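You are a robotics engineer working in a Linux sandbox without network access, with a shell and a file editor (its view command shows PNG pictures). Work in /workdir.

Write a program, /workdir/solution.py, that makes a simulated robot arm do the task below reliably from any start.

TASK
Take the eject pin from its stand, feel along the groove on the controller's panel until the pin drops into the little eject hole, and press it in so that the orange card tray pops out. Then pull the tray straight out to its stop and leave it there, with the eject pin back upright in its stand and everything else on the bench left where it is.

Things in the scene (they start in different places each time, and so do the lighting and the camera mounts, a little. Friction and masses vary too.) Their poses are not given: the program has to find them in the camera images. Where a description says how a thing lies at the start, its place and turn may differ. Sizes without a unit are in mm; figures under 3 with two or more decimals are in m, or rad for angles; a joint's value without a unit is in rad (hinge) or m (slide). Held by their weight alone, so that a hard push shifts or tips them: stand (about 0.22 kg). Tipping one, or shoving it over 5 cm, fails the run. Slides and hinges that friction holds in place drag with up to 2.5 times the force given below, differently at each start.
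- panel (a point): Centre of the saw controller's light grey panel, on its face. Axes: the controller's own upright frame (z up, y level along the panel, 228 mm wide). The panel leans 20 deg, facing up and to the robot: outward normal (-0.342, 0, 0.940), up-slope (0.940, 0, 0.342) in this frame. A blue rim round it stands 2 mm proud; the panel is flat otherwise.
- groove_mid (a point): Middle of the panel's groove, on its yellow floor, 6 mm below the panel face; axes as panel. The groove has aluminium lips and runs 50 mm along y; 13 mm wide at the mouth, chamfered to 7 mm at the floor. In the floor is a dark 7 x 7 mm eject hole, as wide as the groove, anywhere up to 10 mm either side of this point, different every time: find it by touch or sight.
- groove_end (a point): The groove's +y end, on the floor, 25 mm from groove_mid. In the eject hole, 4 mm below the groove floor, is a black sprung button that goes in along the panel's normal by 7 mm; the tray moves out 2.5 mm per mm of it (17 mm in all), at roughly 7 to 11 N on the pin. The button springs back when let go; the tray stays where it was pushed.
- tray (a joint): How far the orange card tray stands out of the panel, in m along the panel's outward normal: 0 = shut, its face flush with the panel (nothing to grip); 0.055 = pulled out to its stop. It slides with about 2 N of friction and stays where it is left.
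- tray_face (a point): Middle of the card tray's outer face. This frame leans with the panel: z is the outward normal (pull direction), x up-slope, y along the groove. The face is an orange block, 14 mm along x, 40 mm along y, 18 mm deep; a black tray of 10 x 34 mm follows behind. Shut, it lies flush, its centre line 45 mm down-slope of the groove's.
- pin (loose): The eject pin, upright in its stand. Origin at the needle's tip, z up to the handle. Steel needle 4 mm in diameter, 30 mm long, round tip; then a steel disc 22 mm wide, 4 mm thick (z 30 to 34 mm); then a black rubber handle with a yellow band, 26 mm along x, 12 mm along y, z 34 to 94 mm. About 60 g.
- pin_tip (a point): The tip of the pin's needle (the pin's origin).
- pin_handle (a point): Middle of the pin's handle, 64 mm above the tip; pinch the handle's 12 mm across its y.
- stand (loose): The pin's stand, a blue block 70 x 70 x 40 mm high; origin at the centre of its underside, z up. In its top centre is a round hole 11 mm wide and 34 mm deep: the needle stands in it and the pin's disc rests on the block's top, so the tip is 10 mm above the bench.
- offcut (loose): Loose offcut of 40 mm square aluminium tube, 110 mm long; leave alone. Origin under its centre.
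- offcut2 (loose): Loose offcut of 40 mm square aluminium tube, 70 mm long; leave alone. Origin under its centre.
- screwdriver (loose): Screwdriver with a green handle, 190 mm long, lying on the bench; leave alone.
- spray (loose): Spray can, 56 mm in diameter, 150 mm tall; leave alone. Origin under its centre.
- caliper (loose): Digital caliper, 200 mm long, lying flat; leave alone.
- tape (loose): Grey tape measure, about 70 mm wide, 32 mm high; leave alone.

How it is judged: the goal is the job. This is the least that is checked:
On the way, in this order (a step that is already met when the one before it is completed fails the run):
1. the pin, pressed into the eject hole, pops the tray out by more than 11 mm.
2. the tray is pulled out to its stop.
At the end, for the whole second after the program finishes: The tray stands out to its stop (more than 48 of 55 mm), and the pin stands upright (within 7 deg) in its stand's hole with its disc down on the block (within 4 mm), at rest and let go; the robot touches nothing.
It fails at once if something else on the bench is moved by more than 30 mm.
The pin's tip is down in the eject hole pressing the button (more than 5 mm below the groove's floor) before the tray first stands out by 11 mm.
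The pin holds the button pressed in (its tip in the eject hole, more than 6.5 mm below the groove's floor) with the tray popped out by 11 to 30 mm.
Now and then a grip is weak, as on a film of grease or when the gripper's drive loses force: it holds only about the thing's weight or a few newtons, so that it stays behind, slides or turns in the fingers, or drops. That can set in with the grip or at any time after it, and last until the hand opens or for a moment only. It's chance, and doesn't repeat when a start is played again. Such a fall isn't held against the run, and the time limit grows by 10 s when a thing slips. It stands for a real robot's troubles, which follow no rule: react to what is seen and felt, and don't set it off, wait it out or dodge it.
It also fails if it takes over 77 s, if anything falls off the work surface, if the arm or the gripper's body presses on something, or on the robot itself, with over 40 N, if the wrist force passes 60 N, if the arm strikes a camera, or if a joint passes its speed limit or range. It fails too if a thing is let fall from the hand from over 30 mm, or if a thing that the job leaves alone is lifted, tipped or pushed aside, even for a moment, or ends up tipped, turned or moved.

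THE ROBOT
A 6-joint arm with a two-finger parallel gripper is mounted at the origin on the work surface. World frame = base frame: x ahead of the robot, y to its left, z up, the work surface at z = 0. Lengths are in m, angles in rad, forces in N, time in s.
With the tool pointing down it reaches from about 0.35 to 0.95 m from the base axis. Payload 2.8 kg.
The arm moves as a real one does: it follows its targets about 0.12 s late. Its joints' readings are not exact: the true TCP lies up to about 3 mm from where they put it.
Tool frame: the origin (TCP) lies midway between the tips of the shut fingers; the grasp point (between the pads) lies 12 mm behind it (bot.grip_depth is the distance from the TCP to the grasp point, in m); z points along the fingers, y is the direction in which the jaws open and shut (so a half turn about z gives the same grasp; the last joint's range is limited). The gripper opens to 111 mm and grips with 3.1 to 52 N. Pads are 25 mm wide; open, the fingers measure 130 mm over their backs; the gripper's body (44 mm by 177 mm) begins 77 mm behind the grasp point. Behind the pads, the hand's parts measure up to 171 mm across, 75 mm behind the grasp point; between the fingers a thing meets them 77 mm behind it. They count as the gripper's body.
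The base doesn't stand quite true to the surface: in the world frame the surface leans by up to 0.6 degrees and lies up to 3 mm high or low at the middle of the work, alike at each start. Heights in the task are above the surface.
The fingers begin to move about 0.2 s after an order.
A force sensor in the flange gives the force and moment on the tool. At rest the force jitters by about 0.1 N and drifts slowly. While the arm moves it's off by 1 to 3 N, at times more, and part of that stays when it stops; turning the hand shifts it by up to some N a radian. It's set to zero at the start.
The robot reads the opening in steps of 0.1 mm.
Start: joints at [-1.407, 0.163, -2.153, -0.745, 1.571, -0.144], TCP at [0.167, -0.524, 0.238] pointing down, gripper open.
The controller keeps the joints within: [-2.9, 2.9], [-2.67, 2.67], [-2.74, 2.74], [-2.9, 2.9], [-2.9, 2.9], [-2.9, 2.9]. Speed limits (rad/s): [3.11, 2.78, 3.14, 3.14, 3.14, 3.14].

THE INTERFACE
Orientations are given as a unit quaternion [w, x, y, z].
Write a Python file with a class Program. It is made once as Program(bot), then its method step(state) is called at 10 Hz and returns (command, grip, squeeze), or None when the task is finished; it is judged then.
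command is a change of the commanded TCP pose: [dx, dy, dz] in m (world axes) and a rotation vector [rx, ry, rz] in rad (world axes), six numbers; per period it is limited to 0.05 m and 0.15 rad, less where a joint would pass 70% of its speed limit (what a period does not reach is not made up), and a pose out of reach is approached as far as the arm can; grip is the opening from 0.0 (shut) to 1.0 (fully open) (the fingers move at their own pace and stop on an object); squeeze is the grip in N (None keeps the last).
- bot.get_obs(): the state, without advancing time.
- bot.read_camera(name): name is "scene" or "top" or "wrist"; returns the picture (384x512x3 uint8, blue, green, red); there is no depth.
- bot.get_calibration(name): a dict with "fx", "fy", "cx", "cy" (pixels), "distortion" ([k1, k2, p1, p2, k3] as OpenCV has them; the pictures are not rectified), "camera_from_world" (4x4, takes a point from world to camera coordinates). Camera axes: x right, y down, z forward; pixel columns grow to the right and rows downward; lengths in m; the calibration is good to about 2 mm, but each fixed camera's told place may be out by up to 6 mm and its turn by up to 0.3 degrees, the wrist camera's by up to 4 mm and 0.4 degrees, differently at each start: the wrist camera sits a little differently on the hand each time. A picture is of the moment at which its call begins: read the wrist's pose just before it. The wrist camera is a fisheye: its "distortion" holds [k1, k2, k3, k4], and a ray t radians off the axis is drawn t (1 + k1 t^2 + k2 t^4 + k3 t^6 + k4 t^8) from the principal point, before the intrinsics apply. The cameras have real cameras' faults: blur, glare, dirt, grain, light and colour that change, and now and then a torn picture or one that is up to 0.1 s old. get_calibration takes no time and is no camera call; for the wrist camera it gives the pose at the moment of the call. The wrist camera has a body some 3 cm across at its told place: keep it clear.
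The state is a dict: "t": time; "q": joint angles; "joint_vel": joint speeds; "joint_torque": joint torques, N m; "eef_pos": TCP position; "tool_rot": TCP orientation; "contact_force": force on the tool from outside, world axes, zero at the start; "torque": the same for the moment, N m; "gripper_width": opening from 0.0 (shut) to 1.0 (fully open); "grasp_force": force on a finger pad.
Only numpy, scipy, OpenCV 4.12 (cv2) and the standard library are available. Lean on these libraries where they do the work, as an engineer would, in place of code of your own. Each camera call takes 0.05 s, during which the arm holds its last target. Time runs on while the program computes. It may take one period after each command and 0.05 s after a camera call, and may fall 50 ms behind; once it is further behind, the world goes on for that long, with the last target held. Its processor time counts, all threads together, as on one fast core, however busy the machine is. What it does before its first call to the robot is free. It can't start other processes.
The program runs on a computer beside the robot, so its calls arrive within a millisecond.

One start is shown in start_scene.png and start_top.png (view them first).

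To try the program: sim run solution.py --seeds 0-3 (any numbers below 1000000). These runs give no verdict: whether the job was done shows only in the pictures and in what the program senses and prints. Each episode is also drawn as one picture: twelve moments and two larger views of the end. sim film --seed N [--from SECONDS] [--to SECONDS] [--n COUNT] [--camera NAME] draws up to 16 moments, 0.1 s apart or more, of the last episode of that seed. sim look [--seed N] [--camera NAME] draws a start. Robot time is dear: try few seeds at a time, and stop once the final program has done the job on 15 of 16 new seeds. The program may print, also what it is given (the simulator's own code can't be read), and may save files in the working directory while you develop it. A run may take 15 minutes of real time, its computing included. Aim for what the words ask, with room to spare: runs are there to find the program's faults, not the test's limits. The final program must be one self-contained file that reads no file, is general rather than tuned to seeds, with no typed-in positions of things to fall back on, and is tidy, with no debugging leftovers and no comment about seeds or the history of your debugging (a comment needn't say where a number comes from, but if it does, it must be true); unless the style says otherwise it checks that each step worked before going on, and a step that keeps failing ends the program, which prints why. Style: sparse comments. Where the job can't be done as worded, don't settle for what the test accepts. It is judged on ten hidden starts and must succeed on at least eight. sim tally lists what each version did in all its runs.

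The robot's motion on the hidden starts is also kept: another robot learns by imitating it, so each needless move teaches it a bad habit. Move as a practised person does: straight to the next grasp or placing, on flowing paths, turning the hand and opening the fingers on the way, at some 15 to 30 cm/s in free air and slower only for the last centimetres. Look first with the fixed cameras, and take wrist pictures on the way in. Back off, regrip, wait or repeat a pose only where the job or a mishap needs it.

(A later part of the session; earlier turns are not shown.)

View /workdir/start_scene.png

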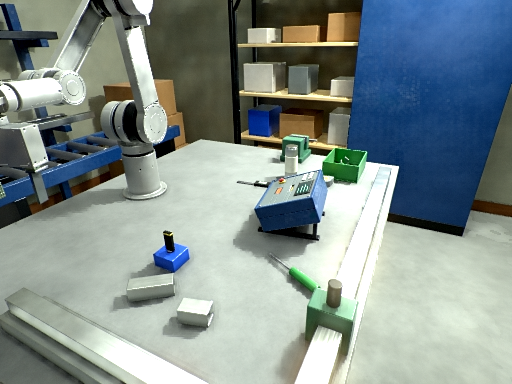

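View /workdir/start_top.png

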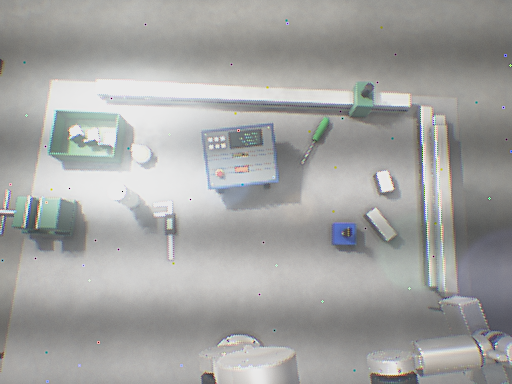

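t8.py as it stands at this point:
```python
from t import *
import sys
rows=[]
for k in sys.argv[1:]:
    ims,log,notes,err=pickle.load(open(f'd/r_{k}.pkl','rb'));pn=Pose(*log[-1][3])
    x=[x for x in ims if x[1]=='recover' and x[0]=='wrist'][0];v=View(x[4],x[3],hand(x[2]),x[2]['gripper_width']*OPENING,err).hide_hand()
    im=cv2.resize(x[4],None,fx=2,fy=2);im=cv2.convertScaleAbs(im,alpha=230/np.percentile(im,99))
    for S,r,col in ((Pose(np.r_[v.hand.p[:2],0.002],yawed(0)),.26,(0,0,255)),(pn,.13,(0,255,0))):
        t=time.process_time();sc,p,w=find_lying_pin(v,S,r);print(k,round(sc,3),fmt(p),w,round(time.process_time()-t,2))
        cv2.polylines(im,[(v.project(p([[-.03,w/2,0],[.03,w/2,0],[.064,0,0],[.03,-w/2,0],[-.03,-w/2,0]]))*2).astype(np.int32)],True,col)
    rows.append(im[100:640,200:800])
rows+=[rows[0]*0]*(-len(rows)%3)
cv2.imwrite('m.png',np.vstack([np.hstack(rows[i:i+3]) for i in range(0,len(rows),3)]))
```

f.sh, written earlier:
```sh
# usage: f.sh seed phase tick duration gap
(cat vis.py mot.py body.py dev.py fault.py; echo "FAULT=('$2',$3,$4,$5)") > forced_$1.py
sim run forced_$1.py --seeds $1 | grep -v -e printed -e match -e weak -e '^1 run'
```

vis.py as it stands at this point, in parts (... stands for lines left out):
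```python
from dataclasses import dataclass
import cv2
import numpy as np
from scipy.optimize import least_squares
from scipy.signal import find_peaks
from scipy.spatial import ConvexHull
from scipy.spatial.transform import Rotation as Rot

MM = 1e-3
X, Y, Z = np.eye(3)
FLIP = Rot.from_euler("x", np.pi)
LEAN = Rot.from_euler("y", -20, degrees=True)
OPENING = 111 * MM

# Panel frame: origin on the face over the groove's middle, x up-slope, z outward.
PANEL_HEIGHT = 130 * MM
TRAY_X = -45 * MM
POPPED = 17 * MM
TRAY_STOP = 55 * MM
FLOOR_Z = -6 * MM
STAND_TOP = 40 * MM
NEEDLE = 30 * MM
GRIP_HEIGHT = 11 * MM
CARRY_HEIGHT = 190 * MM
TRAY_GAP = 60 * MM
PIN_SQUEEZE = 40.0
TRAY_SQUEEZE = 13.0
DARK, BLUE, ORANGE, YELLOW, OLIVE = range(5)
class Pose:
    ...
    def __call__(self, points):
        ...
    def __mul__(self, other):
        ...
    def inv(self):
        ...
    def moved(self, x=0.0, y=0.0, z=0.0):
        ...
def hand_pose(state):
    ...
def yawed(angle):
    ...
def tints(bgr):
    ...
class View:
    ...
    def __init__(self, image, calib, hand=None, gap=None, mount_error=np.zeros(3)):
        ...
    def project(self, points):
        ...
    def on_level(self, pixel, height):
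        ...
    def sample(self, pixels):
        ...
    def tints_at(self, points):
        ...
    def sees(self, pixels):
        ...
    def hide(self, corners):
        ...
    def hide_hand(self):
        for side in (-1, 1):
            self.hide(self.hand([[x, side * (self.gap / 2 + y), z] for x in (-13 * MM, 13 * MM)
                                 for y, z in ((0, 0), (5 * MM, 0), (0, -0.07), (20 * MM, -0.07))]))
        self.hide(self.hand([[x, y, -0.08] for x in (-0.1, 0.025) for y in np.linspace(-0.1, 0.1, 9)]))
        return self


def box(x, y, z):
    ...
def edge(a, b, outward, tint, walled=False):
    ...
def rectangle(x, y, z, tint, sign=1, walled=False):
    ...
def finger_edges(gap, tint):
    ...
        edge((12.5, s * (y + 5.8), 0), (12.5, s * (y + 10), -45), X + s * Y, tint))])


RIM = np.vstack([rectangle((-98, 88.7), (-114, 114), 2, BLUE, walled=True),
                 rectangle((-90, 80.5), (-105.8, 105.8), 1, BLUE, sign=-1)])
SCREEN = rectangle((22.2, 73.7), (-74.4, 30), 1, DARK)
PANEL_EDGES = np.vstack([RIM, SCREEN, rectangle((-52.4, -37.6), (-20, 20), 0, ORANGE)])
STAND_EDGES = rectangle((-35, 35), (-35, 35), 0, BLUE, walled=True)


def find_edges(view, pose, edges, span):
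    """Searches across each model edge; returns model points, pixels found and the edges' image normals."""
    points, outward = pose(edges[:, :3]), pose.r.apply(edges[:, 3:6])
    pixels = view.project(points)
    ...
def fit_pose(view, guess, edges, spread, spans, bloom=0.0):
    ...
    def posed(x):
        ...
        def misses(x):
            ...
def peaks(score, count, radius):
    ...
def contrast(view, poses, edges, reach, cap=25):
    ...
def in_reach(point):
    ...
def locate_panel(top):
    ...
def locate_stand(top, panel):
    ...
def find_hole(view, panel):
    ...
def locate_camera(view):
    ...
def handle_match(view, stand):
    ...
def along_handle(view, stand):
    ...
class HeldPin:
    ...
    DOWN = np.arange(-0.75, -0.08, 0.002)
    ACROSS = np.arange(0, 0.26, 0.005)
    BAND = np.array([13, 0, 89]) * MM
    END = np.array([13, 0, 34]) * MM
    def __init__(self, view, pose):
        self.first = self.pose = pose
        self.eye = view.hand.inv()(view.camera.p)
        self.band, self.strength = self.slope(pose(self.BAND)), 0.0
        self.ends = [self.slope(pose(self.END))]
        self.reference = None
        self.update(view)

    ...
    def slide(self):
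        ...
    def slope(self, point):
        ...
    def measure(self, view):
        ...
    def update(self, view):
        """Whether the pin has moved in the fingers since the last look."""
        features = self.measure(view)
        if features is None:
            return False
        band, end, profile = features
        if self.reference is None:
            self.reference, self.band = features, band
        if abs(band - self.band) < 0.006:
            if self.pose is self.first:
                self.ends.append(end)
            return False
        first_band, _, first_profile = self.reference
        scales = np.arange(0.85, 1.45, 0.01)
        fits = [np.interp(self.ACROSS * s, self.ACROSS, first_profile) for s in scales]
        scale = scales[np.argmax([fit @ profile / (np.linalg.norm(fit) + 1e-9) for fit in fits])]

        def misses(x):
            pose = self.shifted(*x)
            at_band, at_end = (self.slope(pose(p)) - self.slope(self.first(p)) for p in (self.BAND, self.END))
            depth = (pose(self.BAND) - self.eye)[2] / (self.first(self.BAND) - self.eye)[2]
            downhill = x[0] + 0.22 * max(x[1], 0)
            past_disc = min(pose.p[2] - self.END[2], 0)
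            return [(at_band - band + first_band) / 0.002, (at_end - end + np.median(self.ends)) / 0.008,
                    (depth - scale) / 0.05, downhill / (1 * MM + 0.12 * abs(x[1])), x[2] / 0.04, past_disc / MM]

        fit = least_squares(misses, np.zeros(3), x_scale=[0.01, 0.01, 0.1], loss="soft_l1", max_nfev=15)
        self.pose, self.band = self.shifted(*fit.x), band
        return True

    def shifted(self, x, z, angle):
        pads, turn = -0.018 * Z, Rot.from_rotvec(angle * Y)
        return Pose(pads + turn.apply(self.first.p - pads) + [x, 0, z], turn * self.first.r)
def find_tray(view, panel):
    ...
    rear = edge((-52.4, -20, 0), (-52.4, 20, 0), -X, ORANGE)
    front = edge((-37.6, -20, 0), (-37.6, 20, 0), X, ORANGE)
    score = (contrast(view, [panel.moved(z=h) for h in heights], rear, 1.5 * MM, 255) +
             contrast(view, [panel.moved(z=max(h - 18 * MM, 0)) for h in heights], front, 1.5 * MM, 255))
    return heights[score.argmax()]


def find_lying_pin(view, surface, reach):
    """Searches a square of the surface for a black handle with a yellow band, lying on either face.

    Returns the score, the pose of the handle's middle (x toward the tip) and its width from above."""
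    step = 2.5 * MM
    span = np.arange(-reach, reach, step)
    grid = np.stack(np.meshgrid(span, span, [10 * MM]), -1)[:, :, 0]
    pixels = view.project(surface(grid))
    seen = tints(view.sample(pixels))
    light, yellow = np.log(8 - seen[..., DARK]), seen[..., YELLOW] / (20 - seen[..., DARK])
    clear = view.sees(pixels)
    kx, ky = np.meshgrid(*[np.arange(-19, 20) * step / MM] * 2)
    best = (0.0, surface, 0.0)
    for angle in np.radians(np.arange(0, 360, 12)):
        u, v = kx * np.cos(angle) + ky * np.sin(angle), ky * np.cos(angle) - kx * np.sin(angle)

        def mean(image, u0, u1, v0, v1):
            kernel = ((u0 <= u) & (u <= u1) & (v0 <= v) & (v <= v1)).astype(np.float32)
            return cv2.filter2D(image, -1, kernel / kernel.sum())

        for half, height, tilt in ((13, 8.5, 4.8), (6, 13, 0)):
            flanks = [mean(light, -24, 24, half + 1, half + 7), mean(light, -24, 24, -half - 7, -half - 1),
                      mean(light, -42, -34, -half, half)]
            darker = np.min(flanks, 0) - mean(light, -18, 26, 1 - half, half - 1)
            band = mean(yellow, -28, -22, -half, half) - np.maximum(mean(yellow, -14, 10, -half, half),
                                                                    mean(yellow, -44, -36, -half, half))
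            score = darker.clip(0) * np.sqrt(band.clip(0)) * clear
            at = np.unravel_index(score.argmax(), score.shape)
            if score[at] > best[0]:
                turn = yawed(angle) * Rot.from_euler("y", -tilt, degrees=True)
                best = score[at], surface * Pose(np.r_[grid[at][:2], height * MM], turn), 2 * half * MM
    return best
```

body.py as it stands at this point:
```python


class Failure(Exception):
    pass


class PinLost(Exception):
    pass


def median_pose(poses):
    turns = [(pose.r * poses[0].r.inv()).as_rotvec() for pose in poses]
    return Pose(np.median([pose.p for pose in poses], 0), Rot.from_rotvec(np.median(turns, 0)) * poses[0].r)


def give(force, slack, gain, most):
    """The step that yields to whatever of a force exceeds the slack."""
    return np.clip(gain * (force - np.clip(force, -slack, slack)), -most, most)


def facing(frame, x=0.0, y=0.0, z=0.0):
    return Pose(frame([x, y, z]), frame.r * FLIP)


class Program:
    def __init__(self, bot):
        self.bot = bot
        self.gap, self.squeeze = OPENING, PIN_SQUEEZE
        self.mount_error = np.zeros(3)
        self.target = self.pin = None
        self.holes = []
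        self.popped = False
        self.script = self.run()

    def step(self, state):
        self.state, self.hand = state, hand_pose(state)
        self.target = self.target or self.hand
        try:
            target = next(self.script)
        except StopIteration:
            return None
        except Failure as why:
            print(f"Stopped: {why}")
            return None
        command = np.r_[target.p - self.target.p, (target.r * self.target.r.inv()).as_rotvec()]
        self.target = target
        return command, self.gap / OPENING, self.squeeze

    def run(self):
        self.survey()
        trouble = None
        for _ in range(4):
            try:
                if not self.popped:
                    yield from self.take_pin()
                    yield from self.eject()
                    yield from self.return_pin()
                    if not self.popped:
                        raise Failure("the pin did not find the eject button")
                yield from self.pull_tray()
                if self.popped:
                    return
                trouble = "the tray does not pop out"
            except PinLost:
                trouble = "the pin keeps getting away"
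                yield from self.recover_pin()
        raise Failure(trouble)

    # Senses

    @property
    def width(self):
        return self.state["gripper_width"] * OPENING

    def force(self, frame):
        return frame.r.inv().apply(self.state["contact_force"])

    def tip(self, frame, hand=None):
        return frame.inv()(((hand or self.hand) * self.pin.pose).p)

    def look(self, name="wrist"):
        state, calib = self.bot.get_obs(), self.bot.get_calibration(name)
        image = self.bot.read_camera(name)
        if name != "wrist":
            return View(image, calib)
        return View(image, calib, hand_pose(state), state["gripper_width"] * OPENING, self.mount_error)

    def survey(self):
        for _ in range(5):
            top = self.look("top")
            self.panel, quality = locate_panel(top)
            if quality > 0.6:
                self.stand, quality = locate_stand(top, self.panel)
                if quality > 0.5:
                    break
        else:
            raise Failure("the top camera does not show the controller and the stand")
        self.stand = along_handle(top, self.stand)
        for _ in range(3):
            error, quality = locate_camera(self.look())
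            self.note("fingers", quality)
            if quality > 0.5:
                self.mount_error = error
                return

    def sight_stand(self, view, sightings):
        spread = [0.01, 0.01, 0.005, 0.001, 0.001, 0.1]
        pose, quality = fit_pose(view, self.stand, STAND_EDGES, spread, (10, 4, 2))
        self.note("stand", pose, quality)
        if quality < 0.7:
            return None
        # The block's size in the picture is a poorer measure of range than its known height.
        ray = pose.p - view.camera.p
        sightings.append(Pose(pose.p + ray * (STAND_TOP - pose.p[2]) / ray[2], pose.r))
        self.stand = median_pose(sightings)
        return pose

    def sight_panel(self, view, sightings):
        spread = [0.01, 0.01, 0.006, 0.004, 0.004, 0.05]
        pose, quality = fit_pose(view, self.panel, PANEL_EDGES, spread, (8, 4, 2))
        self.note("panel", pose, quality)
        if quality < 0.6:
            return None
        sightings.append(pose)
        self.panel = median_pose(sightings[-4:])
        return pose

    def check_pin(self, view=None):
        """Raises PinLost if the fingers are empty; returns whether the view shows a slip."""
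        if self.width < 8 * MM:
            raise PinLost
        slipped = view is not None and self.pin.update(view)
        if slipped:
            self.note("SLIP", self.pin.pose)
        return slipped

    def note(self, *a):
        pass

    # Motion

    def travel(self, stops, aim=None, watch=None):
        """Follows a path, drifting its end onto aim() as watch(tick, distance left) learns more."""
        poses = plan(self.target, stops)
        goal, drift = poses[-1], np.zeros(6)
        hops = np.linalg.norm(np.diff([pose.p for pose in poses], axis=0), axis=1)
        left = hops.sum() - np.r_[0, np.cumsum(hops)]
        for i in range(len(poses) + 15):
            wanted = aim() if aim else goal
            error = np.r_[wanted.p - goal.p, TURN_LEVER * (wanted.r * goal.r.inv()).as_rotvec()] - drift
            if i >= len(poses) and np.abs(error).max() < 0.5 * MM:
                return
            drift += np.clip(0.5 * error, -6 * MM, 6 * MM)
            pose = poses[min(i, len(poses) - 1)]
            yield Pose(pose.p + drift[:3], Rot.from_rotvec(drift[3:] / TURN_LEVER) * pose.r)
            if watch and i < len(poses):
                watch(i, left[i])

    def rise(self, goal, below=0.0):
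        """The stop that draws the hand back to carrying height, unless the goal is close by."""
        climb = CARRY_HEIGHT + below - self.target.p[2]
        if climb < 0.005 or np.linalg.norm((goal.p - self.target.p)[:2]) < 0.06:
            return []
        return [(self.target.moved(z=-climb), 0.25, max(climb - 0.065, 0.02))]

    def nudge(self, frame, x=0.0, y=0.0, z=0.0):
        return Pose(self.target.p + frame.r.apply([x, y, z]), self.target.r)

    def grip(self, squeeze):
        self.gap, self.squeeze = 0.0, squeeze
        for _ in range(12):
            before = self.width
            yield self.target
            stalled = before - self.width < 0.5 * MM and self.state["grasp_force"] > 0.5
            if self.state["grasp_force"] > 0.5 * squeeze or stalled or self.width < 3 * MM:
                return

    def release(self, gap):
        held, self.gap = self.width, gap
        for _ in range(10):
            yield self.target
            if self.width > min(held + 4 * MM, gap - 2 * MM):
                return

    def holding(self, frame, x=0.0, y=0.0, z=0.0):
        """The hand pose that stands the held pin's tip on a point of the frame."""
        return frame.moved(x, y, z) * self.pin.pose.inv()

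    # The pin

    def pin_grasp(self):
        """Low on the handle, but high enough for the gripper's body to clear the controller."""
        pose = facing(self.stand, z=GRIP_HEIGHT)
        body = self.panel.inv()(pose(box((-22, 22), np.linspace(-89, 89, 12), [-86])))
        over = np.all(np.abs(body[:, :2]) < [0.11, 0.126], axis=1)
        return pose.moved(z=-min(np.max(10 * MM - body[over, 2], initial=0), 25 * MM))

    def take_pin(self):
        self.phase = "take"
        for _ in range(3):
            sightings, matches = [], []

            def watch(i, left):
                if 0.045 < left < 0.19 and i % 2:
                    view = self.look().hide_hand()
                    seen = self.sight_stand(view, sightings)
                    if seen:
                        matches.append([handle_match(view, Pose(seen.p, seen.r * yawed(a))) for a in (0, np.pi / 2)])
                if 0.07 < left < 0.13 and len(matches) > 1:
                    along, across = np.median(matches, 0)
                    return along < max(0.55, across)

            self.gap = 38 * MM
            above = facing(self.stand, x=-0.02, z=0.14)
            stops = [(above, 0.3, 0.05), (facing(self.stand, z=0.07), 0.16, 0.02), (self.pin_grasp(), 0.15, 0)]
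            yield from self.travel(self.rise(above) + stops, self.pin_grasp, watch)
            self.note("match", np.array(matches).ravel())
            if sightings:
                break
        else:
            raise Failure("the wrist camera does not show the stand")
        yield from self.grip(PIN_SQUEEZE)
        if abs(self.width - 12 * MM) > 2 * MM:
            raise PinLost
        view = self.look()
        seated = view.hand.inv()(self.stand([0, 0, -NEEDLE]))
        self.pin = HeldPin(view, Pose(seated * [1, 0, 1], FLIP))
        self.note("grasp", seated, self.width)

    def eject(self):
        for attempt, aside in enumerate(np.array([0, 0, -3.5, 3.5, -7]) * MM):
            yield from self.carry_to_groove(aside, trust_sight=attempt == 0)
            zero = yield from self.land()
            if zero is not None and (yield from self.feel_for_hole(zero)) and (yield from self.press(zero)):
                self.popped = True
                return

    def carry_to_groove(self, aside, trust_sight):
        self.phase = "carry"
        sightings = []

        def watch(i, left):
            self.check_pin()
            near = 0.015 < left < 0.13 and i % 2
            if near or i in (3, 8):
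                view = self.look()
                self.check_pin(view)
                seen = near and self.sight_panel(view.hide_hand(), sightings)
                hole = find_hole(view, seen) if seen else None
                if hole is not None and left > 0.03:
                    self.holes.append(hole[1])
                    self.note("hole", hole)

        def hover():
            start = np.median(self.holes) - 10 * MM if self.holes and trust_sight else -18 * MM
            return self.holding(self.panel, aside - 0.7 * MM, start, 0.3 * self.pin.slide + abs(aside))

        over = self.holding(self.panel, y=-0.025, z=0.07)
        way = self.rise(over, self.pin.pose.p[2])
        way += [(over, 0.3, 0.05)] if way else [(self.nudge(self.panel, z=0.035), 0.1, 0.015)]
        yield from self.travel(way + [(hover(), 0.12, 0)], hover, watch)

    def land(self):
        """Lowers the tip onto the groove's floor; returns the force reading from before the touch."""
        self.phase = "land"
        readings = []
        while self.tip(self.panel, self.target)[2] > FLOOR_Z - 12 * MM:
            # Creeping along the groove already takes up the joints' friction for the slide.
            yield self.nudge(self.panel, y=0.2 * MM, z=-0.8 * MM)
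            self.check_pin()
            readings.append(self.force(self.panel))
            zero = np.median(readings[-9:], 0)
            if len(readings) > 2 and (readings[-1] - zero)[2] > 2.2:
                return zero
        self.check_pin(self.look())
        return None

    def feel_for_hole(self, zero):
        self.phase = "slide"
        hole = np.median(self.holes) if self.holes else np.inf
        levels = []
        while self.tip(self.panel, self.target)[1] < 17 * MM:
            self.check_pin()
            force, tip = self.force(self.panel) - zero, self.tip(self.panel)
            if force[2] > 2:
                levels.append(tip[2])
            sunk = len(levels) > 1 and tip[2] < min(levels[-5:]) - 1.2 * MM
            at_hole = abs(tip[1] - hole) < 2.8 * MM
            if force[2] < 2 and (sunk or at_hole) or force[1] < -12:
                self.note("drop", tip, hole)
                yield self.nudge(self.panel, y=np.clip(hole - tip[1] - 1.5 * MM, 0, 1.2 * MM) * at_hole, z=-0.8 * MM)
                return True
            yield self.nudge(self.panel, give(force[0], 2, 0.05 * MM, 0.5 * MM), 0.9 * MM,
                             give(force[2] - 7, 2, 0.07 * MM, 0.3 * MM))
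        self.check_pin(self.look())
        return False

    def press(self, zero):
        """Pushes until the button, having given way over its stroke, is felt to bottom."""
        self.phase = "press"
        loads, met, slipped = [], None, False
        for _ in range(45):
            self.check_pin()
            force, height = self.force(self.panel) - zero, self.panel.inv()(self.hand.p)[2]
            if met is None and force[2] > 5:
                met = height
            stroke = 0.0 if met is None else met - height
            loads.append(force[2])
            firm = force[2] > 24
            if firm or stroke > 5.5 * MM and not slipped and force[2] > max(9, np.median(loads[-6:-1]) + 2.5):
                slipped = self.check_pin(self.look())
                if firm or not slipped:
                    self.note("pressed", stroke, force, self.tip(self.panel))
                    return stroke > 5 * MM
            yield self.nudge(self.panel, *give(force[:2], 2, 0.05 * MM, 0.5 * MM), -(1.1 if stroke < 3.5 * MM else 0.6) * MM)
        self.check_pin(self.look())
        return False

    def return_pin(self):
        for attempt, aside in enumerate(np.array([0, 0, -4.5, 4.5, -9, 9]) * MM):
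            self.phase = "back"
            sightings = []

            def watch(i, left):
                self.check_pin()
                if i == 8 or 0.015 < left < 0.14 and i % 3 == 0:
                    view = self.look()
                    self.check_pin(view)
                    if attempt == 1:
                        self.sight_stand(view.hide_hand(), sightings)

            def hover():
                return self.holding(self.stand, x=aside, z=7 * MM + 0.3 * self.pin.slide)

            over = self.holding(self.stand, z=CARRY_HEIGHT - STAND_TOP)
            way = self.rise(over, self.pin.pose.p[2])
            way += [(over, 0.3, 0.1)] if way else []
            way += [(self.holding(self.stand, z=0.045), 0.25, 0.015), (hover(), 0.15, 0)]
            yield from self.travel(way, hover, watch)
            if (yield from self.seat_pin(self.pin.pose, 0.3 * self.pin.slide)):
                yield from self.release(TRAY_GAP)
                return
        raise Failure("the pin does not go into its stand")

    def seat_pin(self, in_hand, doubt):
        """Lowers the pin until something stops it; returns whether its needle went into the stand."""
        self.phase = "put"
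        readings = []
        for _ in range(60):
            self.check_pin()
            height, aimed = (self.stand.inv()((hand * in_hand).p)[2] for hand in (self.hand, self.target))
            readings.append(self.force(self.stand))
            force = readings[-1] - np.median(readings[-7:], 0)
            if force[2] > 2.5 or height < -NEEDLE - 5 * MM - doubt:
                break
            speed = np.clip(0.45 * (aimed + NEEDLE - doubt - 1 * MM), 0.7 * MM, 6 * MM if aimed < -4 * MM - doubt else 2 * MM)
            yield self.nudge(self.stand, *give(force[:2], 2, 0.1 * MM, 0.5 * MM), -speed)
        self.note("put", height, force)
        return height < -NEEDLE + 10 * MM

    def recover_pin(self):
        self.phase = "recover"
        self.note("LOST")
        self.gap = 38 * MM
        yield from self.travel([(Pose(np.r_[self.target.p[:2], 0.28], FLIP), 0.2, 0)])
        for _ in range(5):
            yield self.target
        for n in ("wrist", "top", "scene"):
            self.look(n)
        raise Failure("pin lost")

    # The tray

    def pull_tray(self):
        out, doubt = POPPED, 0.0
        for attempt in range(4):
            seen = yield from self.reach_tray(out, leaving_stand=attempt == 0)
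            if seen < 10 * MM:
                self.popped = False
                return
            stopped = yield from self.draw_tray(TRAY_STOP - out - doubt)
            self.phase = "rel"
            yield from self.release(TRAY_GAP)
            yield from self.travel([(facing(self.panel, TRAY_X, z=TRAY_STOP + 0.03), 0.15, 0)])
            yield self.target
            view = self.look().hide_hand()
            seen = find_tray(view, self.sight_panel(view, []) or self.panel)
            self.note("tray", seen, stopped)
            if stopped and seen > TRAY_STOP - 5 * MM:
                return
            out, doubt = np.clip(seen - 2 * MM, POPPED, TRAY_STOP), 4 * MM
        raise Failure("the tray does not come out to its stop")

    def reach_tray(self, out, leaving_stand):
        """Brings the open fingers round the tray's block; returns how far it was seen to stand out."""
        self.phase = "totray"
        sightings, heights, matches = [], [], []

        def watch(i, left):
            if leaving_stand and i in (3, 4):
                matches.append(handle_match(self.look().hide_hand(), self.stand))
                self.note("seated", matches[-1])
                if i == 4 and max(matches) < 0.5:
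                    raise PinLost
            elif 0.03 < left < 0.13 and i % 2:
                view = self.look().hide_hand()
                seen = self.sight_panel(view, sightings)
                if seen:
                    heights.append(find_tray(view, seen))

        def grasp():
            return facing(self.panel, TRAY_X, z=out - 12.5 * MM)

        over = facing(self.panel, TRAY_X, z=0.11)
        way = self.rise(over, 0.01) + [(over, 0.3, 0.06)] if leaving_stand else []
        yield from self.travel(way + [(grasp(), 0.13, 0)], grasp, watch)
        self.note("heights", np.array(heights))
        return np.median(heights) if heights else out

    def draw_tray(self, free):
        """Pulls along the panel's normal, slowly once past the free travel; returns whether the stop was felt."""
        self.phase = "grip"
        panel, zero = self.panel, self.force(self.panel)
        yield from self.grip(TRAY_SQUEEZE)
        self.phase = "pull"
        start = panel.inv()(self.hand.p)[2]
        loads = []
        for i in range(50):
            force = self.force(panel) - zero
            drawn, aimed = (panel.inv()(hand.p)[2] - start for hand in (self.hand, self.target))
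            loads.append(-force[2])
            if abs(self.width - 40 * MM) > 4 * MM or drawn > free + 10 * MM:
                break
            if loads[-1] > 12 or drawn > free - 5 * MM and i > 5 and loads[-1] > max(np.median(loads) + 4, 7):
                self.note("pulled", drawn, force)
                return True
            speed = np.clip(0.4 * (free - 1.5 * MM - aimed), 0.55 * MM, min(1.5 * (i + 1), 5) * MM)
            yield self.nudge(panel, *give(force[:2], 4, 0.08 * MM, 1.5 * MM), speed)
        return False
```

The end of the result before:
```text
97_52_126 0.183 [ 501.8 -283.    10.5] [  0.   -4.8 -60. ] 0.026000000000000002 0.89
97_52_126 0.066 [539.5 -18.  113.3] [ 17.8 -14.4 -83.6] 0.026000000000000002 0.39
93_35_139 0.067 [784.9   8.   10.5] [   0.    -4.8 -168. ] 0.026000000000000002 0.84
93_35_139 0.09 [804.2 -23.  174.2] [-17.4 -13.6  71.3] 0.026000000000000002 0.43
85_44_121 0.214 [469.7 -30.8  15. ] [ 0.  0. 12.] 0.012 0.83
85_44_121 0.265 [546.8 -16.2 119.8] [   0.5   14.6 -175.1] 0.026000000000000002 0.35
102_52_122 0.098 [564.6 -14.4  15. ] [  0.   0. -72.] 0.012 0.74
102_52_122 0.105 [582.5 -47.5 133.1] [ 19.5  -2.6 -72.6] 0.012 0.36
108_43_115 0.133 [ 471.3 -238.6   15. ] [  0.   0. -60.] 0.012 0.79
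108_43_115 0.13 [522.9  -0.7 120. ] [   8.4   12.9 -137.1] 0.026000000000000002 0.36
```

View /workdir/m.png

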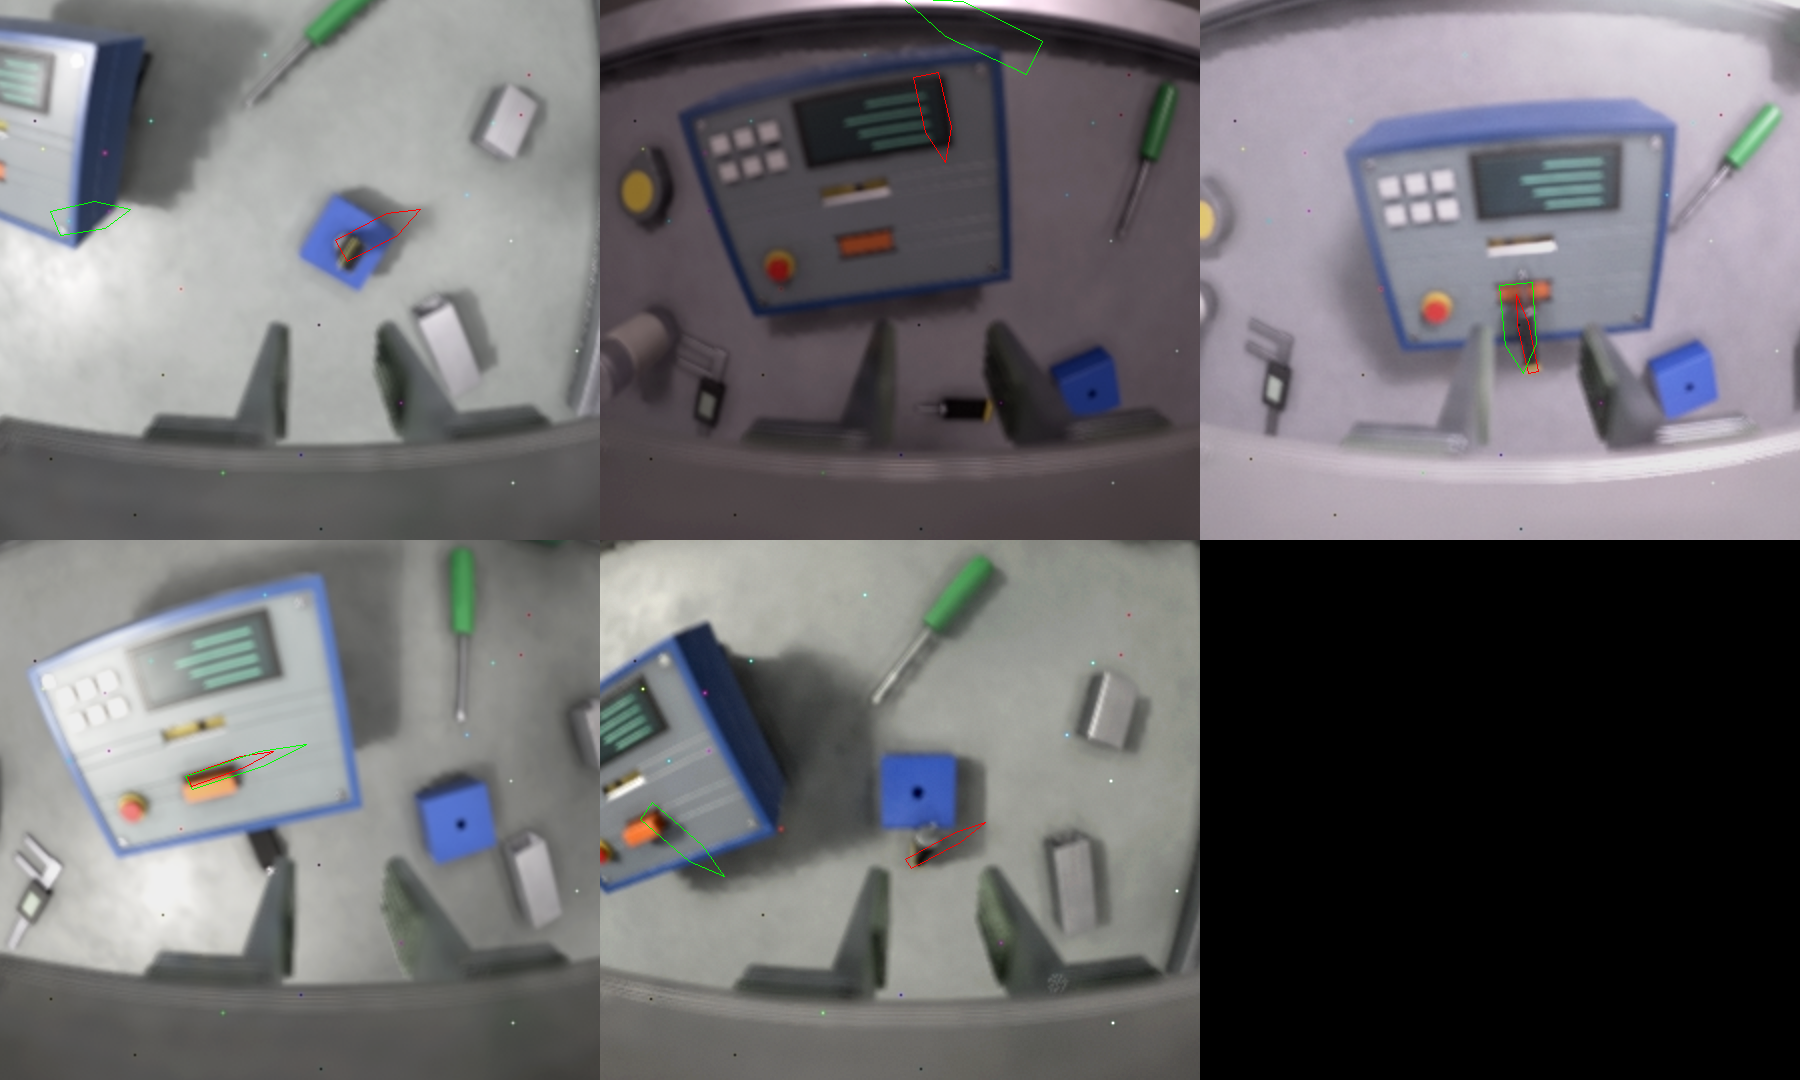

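```bash
cd /workdir; python3 - <<'E'
s=open('vis.py').read()
s=s.replace("""        self.hide(self.hand([[x, y, -0.08] for x in (-0.1, 0.025) for y in np.linspace(-0.1, 0.1, 9)]))
""","""        for y in range(-100, 100, 25):
            self.hide(self.hand(box((-100, 23), (y, y + 25), [-84])))
""")
s=s.replace("""    seen = tints(view.sample(pixels))
    light, yellow = np.log(8 - seen[..., DARK]), seen[..., YELLOW] / (20 - seen[..., DARK])
""","""    b, g, r = np.log(cv2.split(view.sample(pixels) + 12))
    light, yellow = np.max([b, g, r], 0), (np.minimum(r, g) - b - 0.5 * np.abs(r - g)).clip(0)
""")
s=s.replace("""            darker = np.min(flanks, 0) - mean(light, -18, 26, 1 - half, half - 1)
""","""            darker = np.min(flanks, 0) - np.max([mean(light, a, a + 14, 1 - half, half - 1) for a in (-18, -3, 12)], 0)
""").replace("    step = 2.5 * MM\n    span","    step = 3 * MM\n    span").replace("np.arange(-19, 20) * step","np.arange(-15, 16) * step")
s=s.replace("def find_lying_pin(view, surface, reach):","def find_lying_pin(view, surface, reach, step=3 * MM):").replace("    step = 3 * MM\n    span","    span").replace("np.arange(-15, 16) * step / MM","np.arange(-round(0.045 / step), round(0.045 / step) + 1) * step / MM")
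open('vis.py','w').write(s)
E
sed -i 's/,\.26,/,.22,/; s/(pn,.13,/(pn,.115,/' t8.py; python3 t8.py 97_52_126 93_35_139 85_44_121 102_52_122 108_43_115
```

View /workdir/m.png

```text
97_52_126 0.03 [ 501.3 -279.5   10.5] [  0.   -4.8 -48. ] 0.026000000000000002 0.63
97_52_126 0.022 [642.2  76.5 140.9] [-19.9   2.1  75. ] 0.012 0.42
93_35_139 0.013 [661.9  88.5  10.5] [ 0.  -4.8 60. ] 0.026000000000000002 0.58
93_35_139 0.018 [730.2  70.  152.5] [-15.2 -16.9  59.5] 0.026000000000000002 0.31
85_44_121 0.129 [471.7 -28.3  15. ] [ 0.  0. 12.] 0.012 0.73
85_44_121 0.04 [519.  -24.6 114.6] [ -4.7 -18.9  17.7] 0.012 0.4
102_52_122 0.049 [568.1 -11.9  10.5] [  0.   -4.8 -60. ] 0.026000000000000002 0.59
102_52_122 0.023 [571.5   3.8 127.6] [ 18.8 -11.1 -62.8] 0.026000000000000002 0.3
108_43_115 0.075 [ 473.3 -240.1   10.5] [  0.   -4.8 -72. ] 0.026000000000000002 0.58
108_43_115 0.032 [548.6  26.7 131.5] [ 17.2 -14.6 -44.7] 0.026000000000000002 0.3
```

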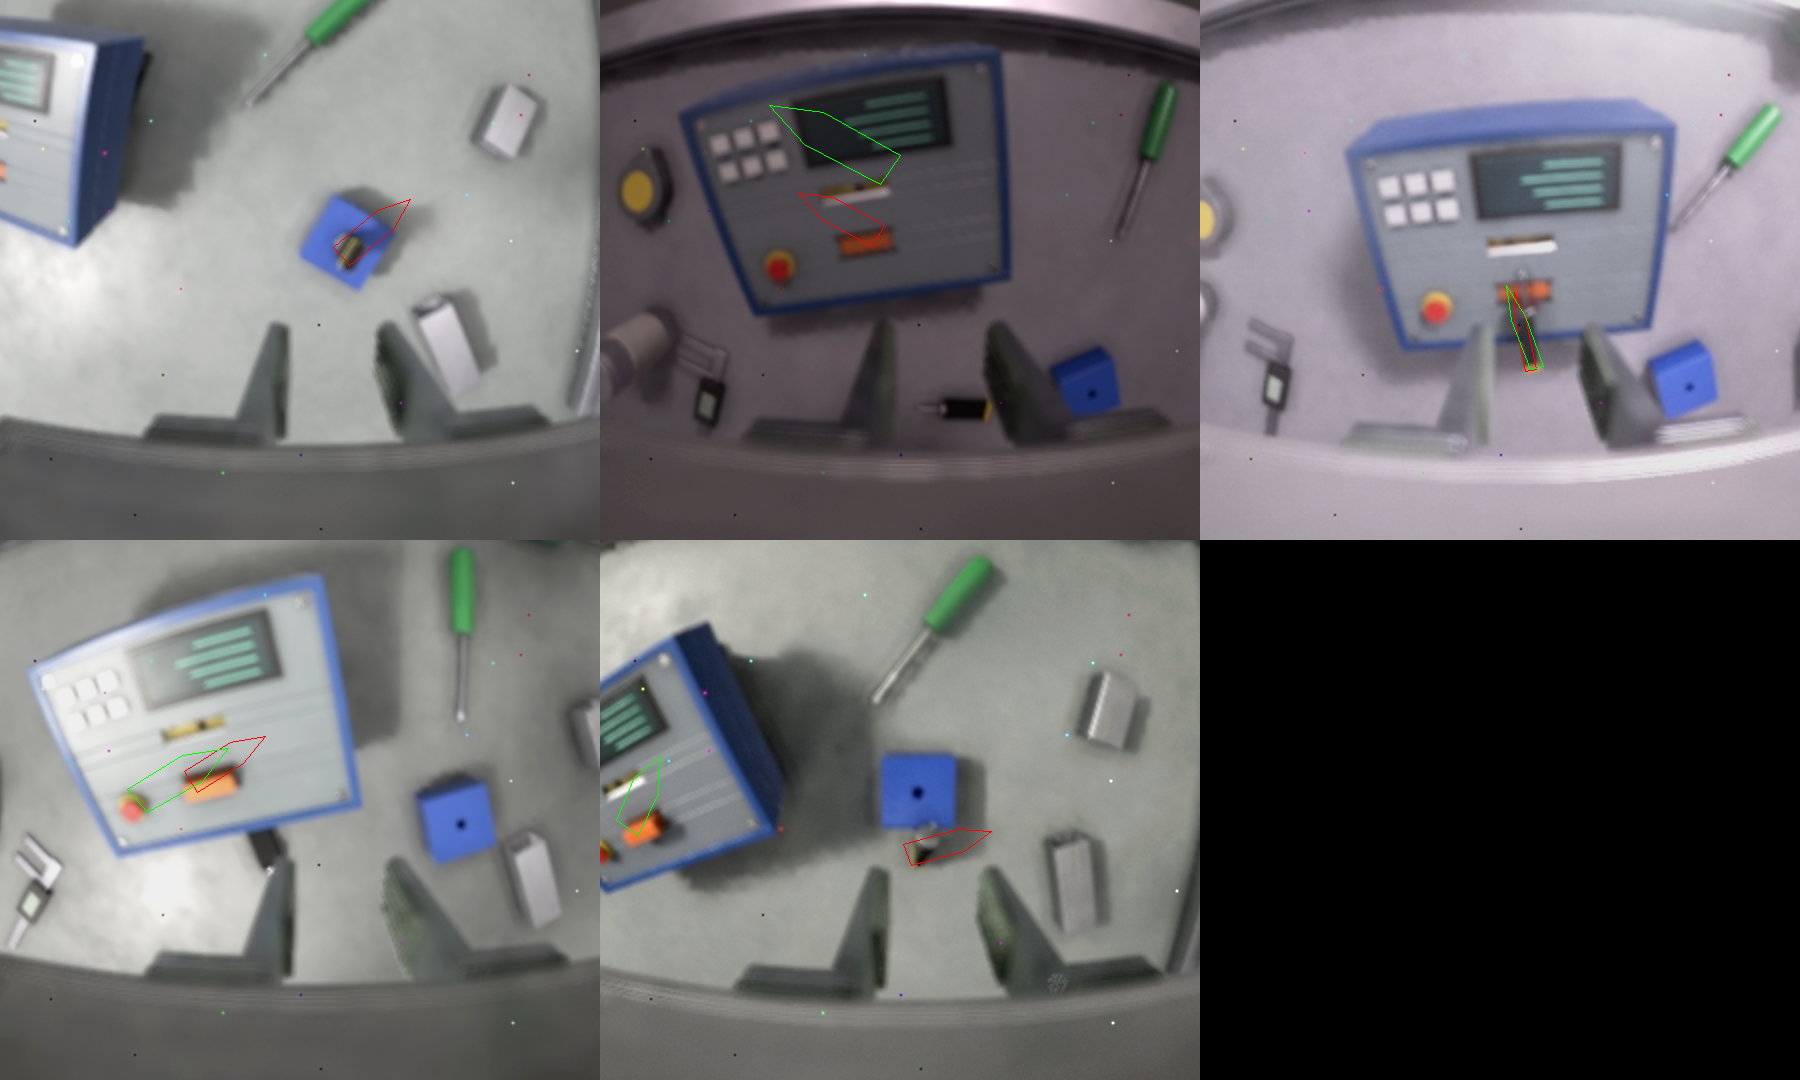

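```bash
cd /workdir; python3 - <<'E'
s=open('vis.py').read()
s=s.replace("""        self.reference = None
        self.update(view)""","""        self.reference, self.shift, self.downhill = None, np.zeros(3), 0.0
        self.update(view)""")
s=s.replace("""        band, end, profile = features
        if self.reference""","""        band, end, profile = features
        down = view.hand.r.inv().apply(-Z)
        downhill, self.downhill = (self.downhill + down[0] / down[2]) / 2, down[0] / down[2]
        if self.reference""")
s=s.replace("""            downhill = x[0] + 0.22 * max(x[1], 0)
""","""            dx, dz, turn = x - self.shift
            sideways = (dx - downhill * max(dz, 0)) / (1 * MM + 0.08 * abs(dz))
""").replace("downhill / (1 * MM + 0.12 * abs(x[1])), x[2] / 0.04,","sideways, turn / 0.04,")
s=s.replace("""        fit = least_squares(misses, np.zeros(3), x_scale=[0.01, 0.01, 0.1], loss="soft_l1", max_nfev=15)
        self.pose, self.band = self.shifted(*fit.x), band""","""        self.shift = least_squares(misses, self.shift, x_scale=[0.01, 0.01, 0.1], loss="soft_l1", max_nfev=15).x
        self.pose, self.band = self.shifted(*self.shift), band""")
s=s.replace("STAND_EDGES =","CONTROLLER = box((-98, 89), (-114, 114), (-180, 0))\nSTAND = box((-35, 35), (-35, 35), (-40, 0))\nBODY = np.vstack([box((-22, 22), np.linspace(-89, 89, 12), (-86, -130, -170)), box((58, 92), (-32, 2), (-146, -180)),\n                  box((-45, 45), (-45, 45), (-200, -270))])\nSTAND_EDGES =")
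open('vis.py','w').write(s)

s=open('body.py').read()
s=s.replace("""            drift += np.clip(0.5 * error, -6 * MM, 6 * MM)
""","""            # A needle or finger may still be hemmed in early on, so then only rising is allowed.
            hemmed_in = i < len(poses) and left[i] > max(left[0] - 0.08, 0.2)
            drift += np.clip(0.5 * error, -6 * MM, 6 * MM) * (np.r_[Z, 0, 0, 0] * (error > 0) if hemmed_in else 1)
""")
s=s.replace("""        pose = facing(self.stand, z=GRIP_HEIGHT)
        body = self.panel.inv()(pose(box((-22, 22), np.linspace(-89, 89, 12), [-86])))
        over = np.all(np.abs(body[:, :2]) < [0.11, 0.126], axis=1)
        return pose.moved(z=-min(np.max(10 * MM - body[over, 2], initial=0), 25 * MM))
""","""        poses = [facing(self.stand, z=GRIP_HEIGHT + extra * MM) for extra in range(0, 26, 5)]
        return next((pose for pose in poses if distance(pose(BODY), self.panel, CONTROLLER) > 10 * MM), poses[-1])
""")
s=s.replace("def facing(",'''def distance(points, frame, corners):
    """From the nearest of the points to a box in the frame; negative inside."""
    local = frame.inv()(points)
    return np.maximum(corners.min(0) - local, local - corners.max(0)).max(1).min()


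def twist(hand):
    """Roughly the last joint's angle: zero when the hand's x points away from the base."""
    outward = np.r_[hand.p[:2], 0] / np.hypot(*hand.p[:2])
    jaws = hand.r.apply(Y)
    return np.arctan2(jaws @ outward, jaws @ np.cross(outward, Z))


def facing(''')
s=s.replace("y=-0.025, z=0.07)","y=-0.045, z=0.07)")
s=s.replace("""                yield self.nudge(self.panel, y=np.clip(hole - tip[1] - 1.5 * MM, 0, 1.2 * MM) * at_hole, z=-0.8 * MM)""","""                short = hole - self.tip(self.panel, self.target)[1] if at_hole else 0.0
                yield self.nudge(self.panel, y=np.clip(short, -2 * MM, 1.5 * MM), z=-0.8 * MM)""")
s=s.replace("stroke > 5.5 * MM and not slipped","stroke > 6.3 * MM and not slipped")
# take_pin
a=s.index("    def take_pin");b=s.index("        yield from self.grip(PIN_SQUEEZE)")
s=s[:a]+'''    def take_pin(self):
        self.phase = "take"
        sightings, matches = [], []

        def watch(i, left):
            if 0.045 < left < 0.19 and i % 2:
                view = self.look().hide_hand()
                seen = self.sight_stand(view, sightings)
                if seen:
                    matches.append([handle_match(view, Pose(seen.p, seen.r * yawed(a))) for a in (0, np.pi / 2)])
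                if left < 0.13 and len(matches) > 1:
                    along, across = np.median(matches, 0)
                    if along < max(0.5, across - 0.03):
                        raise PinLost
            if left < 0.07 and not sightings:
                raise PinLost

        self.gap = 38 * MM
        above = facing(self.stand, x=-0.02, z=0.14)
        stops = [(above, 0.3, 0.05), (facing(self.stand, z=0.07), 0.16, 0.02), (self.pin_grasp(), 0.15, 0)]
        yield from self.travel(self.rise(above) + stops, self.pin_grasp, watch)
        self.note("match", np.array(matches).ravel())
'''+s[b:]
a=s.index("    def recover_pin");b=s.index("    # The tray")
s=s[:a]+'''    # A pin that is not where it should be

    def recover_pin(self):
        """Finds the pin and leaves it standing in the stand."""
        self.phase = "recover"
        self.note("LOST")
        self.gap = TRAY_GAP
        spots = [self.stand.p * [1, 1, 0] + [-0.04, 0, 0.2], self.panel([-0.1, 0, 0]) * [1, 1, 0] + [-0.1, 0, 0.22]]
        spots.sort(key=lambda spot: np.linalg.norm(spot - self.hand.p))
        for spot in spots:
            pose = Pose(spot, FLIP)
            yield from self.travel((self.rise(pose) or [(self.target.moved(z=-0.04), 0.2, 0.02)]) + [(pose, 0.25, 0)])
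            view = yield from self.still_view()
            seen = self.sight_stand(view, [])
            if seen and handle_match(view, along_handle(view, seen)) > 0.65:
                self.stand = Pose(self.stand.p, along_handle(view, seen).r)
                return
            found = [(*find_lying_pin(view, self.panel, 0.115), self.panel)]
            view.hide(self.panel(CONTROLLER * [1, 1, 0.3]))
            bench = Pose(np.r_[spot[:2] + [0.07, 0], self.panel.p[2] - PANEL_HEIGHT], yawed(0))
            found.append((*find_lying_pin(view, bench, 0.19), bench))
            score, lying, _, surface = max(found, key=lambda f: f[0])
            self.note("lying", score, lying)
            if score > 0.09:
                in_hand = yield from self.pick_up(lying, surface)
                yield from self.stand_up(in_hand)
                return (yield from self.recover_pin())
        raise Failure("the pin got away and is not to be seen in its stand or lying flat")

    def still_view(self):
        for _ in range(3):
            yield self.target
        if np.linalg.norm(self.hand.p - self.target.p) > 8 * MM:
            self.target = self.hand
        return self.look().hide_hand()

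    def has_room(self, hand, gap):
        fingers = hand(box((-12.5, 12.5), np.array([-1, 1]) * (gap / 2 / MM + 6), (0, -20, -40, -80)))
        body, axis = hand(BODY), hand.r.apply(Z)
        wrist = hand.p - WRIST_BACK * axis
        link = np.cross(axis, np.cross(wrist, Z))
        elbow_height = wrist[2] - WRIST_LINK * link[2] * np.sign(link[:2] @ wrist[:2]) / np.linalg.norm(link)
        return (abs(twist(hand)) < 2 and elbow_height > 0.11 and body[:, 2].min() > 0.045 and
                all(distance(body, frame, solid) > 10 * MM and distance(fingers, frame, solid) > 1 * MM
                    for frame, solid in ((self.panel, CONTROLLER), (self.stand, STAND))))

    def lying_grasp(self, lying, surface, width):
        """The hand leans back from the needle, so that it can later stand the pin up short of horizontal."""
        for lean in np.radians([38, 28, 20]):
            for flip in (0, np.pi):
                turn = lying.r * Rot.from_euler("y", -lean) * FLIP * yawed(flip)
                hand = Pose(lying([8 * MM, 0, 0]), turn)
                lowest = surface.inv()(hand(box((-12.5, 12.5), [0], [0])))[:, 2].min()
                hand.p = hand.p + surface.r.apply(Z) * (3 * MM - lowest)
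                if self.has_room(hand, width + 20 * MM):
                    return hand
        raise Failure("the pin lies where the hand cannot get at it")

    def pick_up(self, lying, surface):
        """Pinches the lying pin; returns its pose in the hand."""
        near = self.lying_grasp(lying, surface, 26 * MM).moved(z=-0.075)
        high = near.moved(z=-max(CARRY_HEIGHT - near.p[2], 0.03))
        yield from self.travel([(high, 0.2, 0.04), (near, 0.15, 0)])
        view = yield from self.still_view()
        centre = surface.moved(*surface.inv()(lying.p)[:2])
        score, lying, width = find_lying_pin(view, centre, 0.065, 1.5 * MM)
        outline = rectangle((-30, 30), (-width / 2 / MM, width / 2 / MM), 0, DARK)
        lying, quality = fit_pose(view, lying, outline, [0.003, 0.003, 0.0005, 0.002, 0.002, 0.08], (4, 3, 2), bloom=2.0)
        self.note("close", score, lying, width, quality)
        if score < 0.09:
            raise Failure("the pin got away and does not lie flat")
        grasp = self.lying_grasp(lying, surface, width)
        self.gap = width + 20 * MM
        yield from self.travel([(grasp.moved(z=-0.03), 0.12, 0.01), (grasp, 0.05, 0)])
        yield from self.grip(PIN_SQUEEZE)
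        self.note("picked", self.width, self.state["contact_force"])
        self.check_pin()
        pin = self.hand.inv() * lying * Pose(64 * MM * X, Rot.from_euler("y", -np.pi / 2))
        return Pose(pin.p * [1, 0, 1], pin.r)

    def stand_up(self, in_hand):
        def placing(frame, x=0.0, z=0.0):
            return frame.moved(x, 0, z) * in_hand.inv()

        frames = [Pose(self.stand.p, self.stand.r * yawed(a)) for a in np.radians([0, 90, 180, 270])]
        frames = [frame for frame in frames if self.has_room(placing(frame, z=-NEEDLE), TRAY_GAP)]
        if not frames:
            raise Failure("there is no room to stand the pin up")
        frame = min(frames, key=lambda frame: abs(twist(placing(frame)) - twist(self.hand)))
        way = [(self.target.moved(z=-0.03), 0.1, 0.015), (Pose(np.r_[self.target.moved(z=-0.06).p[:2], 0.23], self.target.r), 0.2, 0.06),
               (placing(frame, z=0.14), 0.2, 0.06)]
        for aside in np.array([0, -4.5, 4.5, -9, 9]) * MM:
            yield from self.travel(way + [(placing(frame, aside, 0.02), 0.15, 0.005)], watch=lambda *_: self.check_pin())
            view = yield from self.still_view()
            self.note("before", frame.inv()((self.hand * in_hand).p))
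            yield from self.travel([(placing(frame, aside, 0.009), 0.05, 0)])
            if (yield from self.seat_pin(in_hand, 3 * MM)):
                yield from self.release(TRAY_GAP)
                yield from self.travel([(self.target.moved(z=-0.06), 0.15, 0)])
                return
            way = [(self.nudge(frame, z=0.01), 0.05, 0.005)]
        raise Failure("the pin does not go into its stand")

'''+s[b:]
s=s.replace("""        trouble = None
        for _ in range(4):
            try:
                if not self.popped:""","""        trouble, lost = None, False
        for _ in range(5):
            try:
                if lost:
                    yield from self.recover_pin()
                    lost = False
                if not self.popped:""").replace("""                trouble = "the pin keeps getting away"
                yield from self.recover_pin()
""","""                trouble, lost = "the pin keeps getting away", True
""").replace("                return (yield from self.recover_pin())\n","                raise PinLost\n")
open('body.py','w').write(s)
s=open('vis.py').read().replace("OPENING = 111 * MM\n","OPENING = 111 * MM\nWRIST_BACK = 232 * MM\nWRIST_LINK = 219 * MM\n");open('vis.py','w').write(s)
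E
for a in "40 carry 1 4 18" "41 carry 11 3 18" "45 back 13 3 18"; do bash f.sh $a; done
```

```text
seed 40: ran (27.0 s)
  peaks (forces smoothed over 0.04 s; joint_speed as a share of its limit): {'wrist_N': 28.57, 'joint_speed': 0.33}
    log 97_52_126
    3.60 grasp [-0.0005  0.0001  0.0421] 0.0117
    4.05 SLIP [-0.2  0.  66.3] [180.  -0.   0.]
    4.50 LOST
    8.60 grasp [-0.0002 -0.0004  0.0417] 0.0117
    13.50 drop [ 0.0003  0.0061 -0.0096] 0.0083
    14.70 pressed 0.0068 [-1.6126 -4.2718 19.995 ] [-0.0003  0.0084 -0.0203]
    19.20 put -0.0301 [-0.7143 -0.1969  6.1418]
    19.90 seated 0.8959
    20.05 seated 0.8980
    22.55 heights [0.018 0.02  0.019]
    24.65 pulled 0.0377 [ 10.8382   4.3668 -15.8114]
    25.65 tray 0.0560 True
seed 40 drawn, picture: /workdir/pics/film_52_40.png
seed 41: ran (13.9 s, 1.0 s of it while the program computed)
  peaks (forces smoothed over 0.04 s; joint_speed as a share of its limit): {'wrist_N': 1.65, 'joint_speed': 0.51}
    Stopped: there is no room to stand the pin up
    log 93_35_139
    4.00 grasp [-0.0002 -0.0009  0.0424] 0.0117
    5.90 LOST
    7.60 lying 0.6698 [535.9 -89.6  12.1] [  0.   -4.8 -24. ]
    10.52 close 0.8604 [537.4 -91.2  12.1] [  0.   -4.8 -22.7] 0.0260 0.7857
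    12.60 picked 0.0246 [ 0.0656 -1.7001  0.0881]
seed 41 drawn, picture: /workdir/pics/film_53_41.png
seed 45: ran (18.78 s, 1.43 s of it while the program computed)
  peaks (forces smoothed over 0.04 s; joint_speed as a share of its limit): {'wrist_N': 24.88, 'joint_speed': 0.36}
    Stopped: the pin got away and is not to be seen in its stand or lying flat
    log 92_49_116
    3.80 grasp [-0.0001 -0.0008  0.0421] 0.0117
    8.65 drop [ 0.0005  0.0021 -0.008 ] 0.0045
    9.95 pressed 0.0070 [-1.881   0.5544 21.7972] [-0.0005  0.005  -0.0192]
    11.95 LOST
    13.35 lying 0.0322 [ 389.7 -210.2   10.3] [ 0.  -4.8 24. ]
    16.88 lying 0.0039 [557.4 204.8 124.5] [-18.9  -6.2  52.8]
seed 45 drawn, picture: /workdir/pics/film_54_45.png
```

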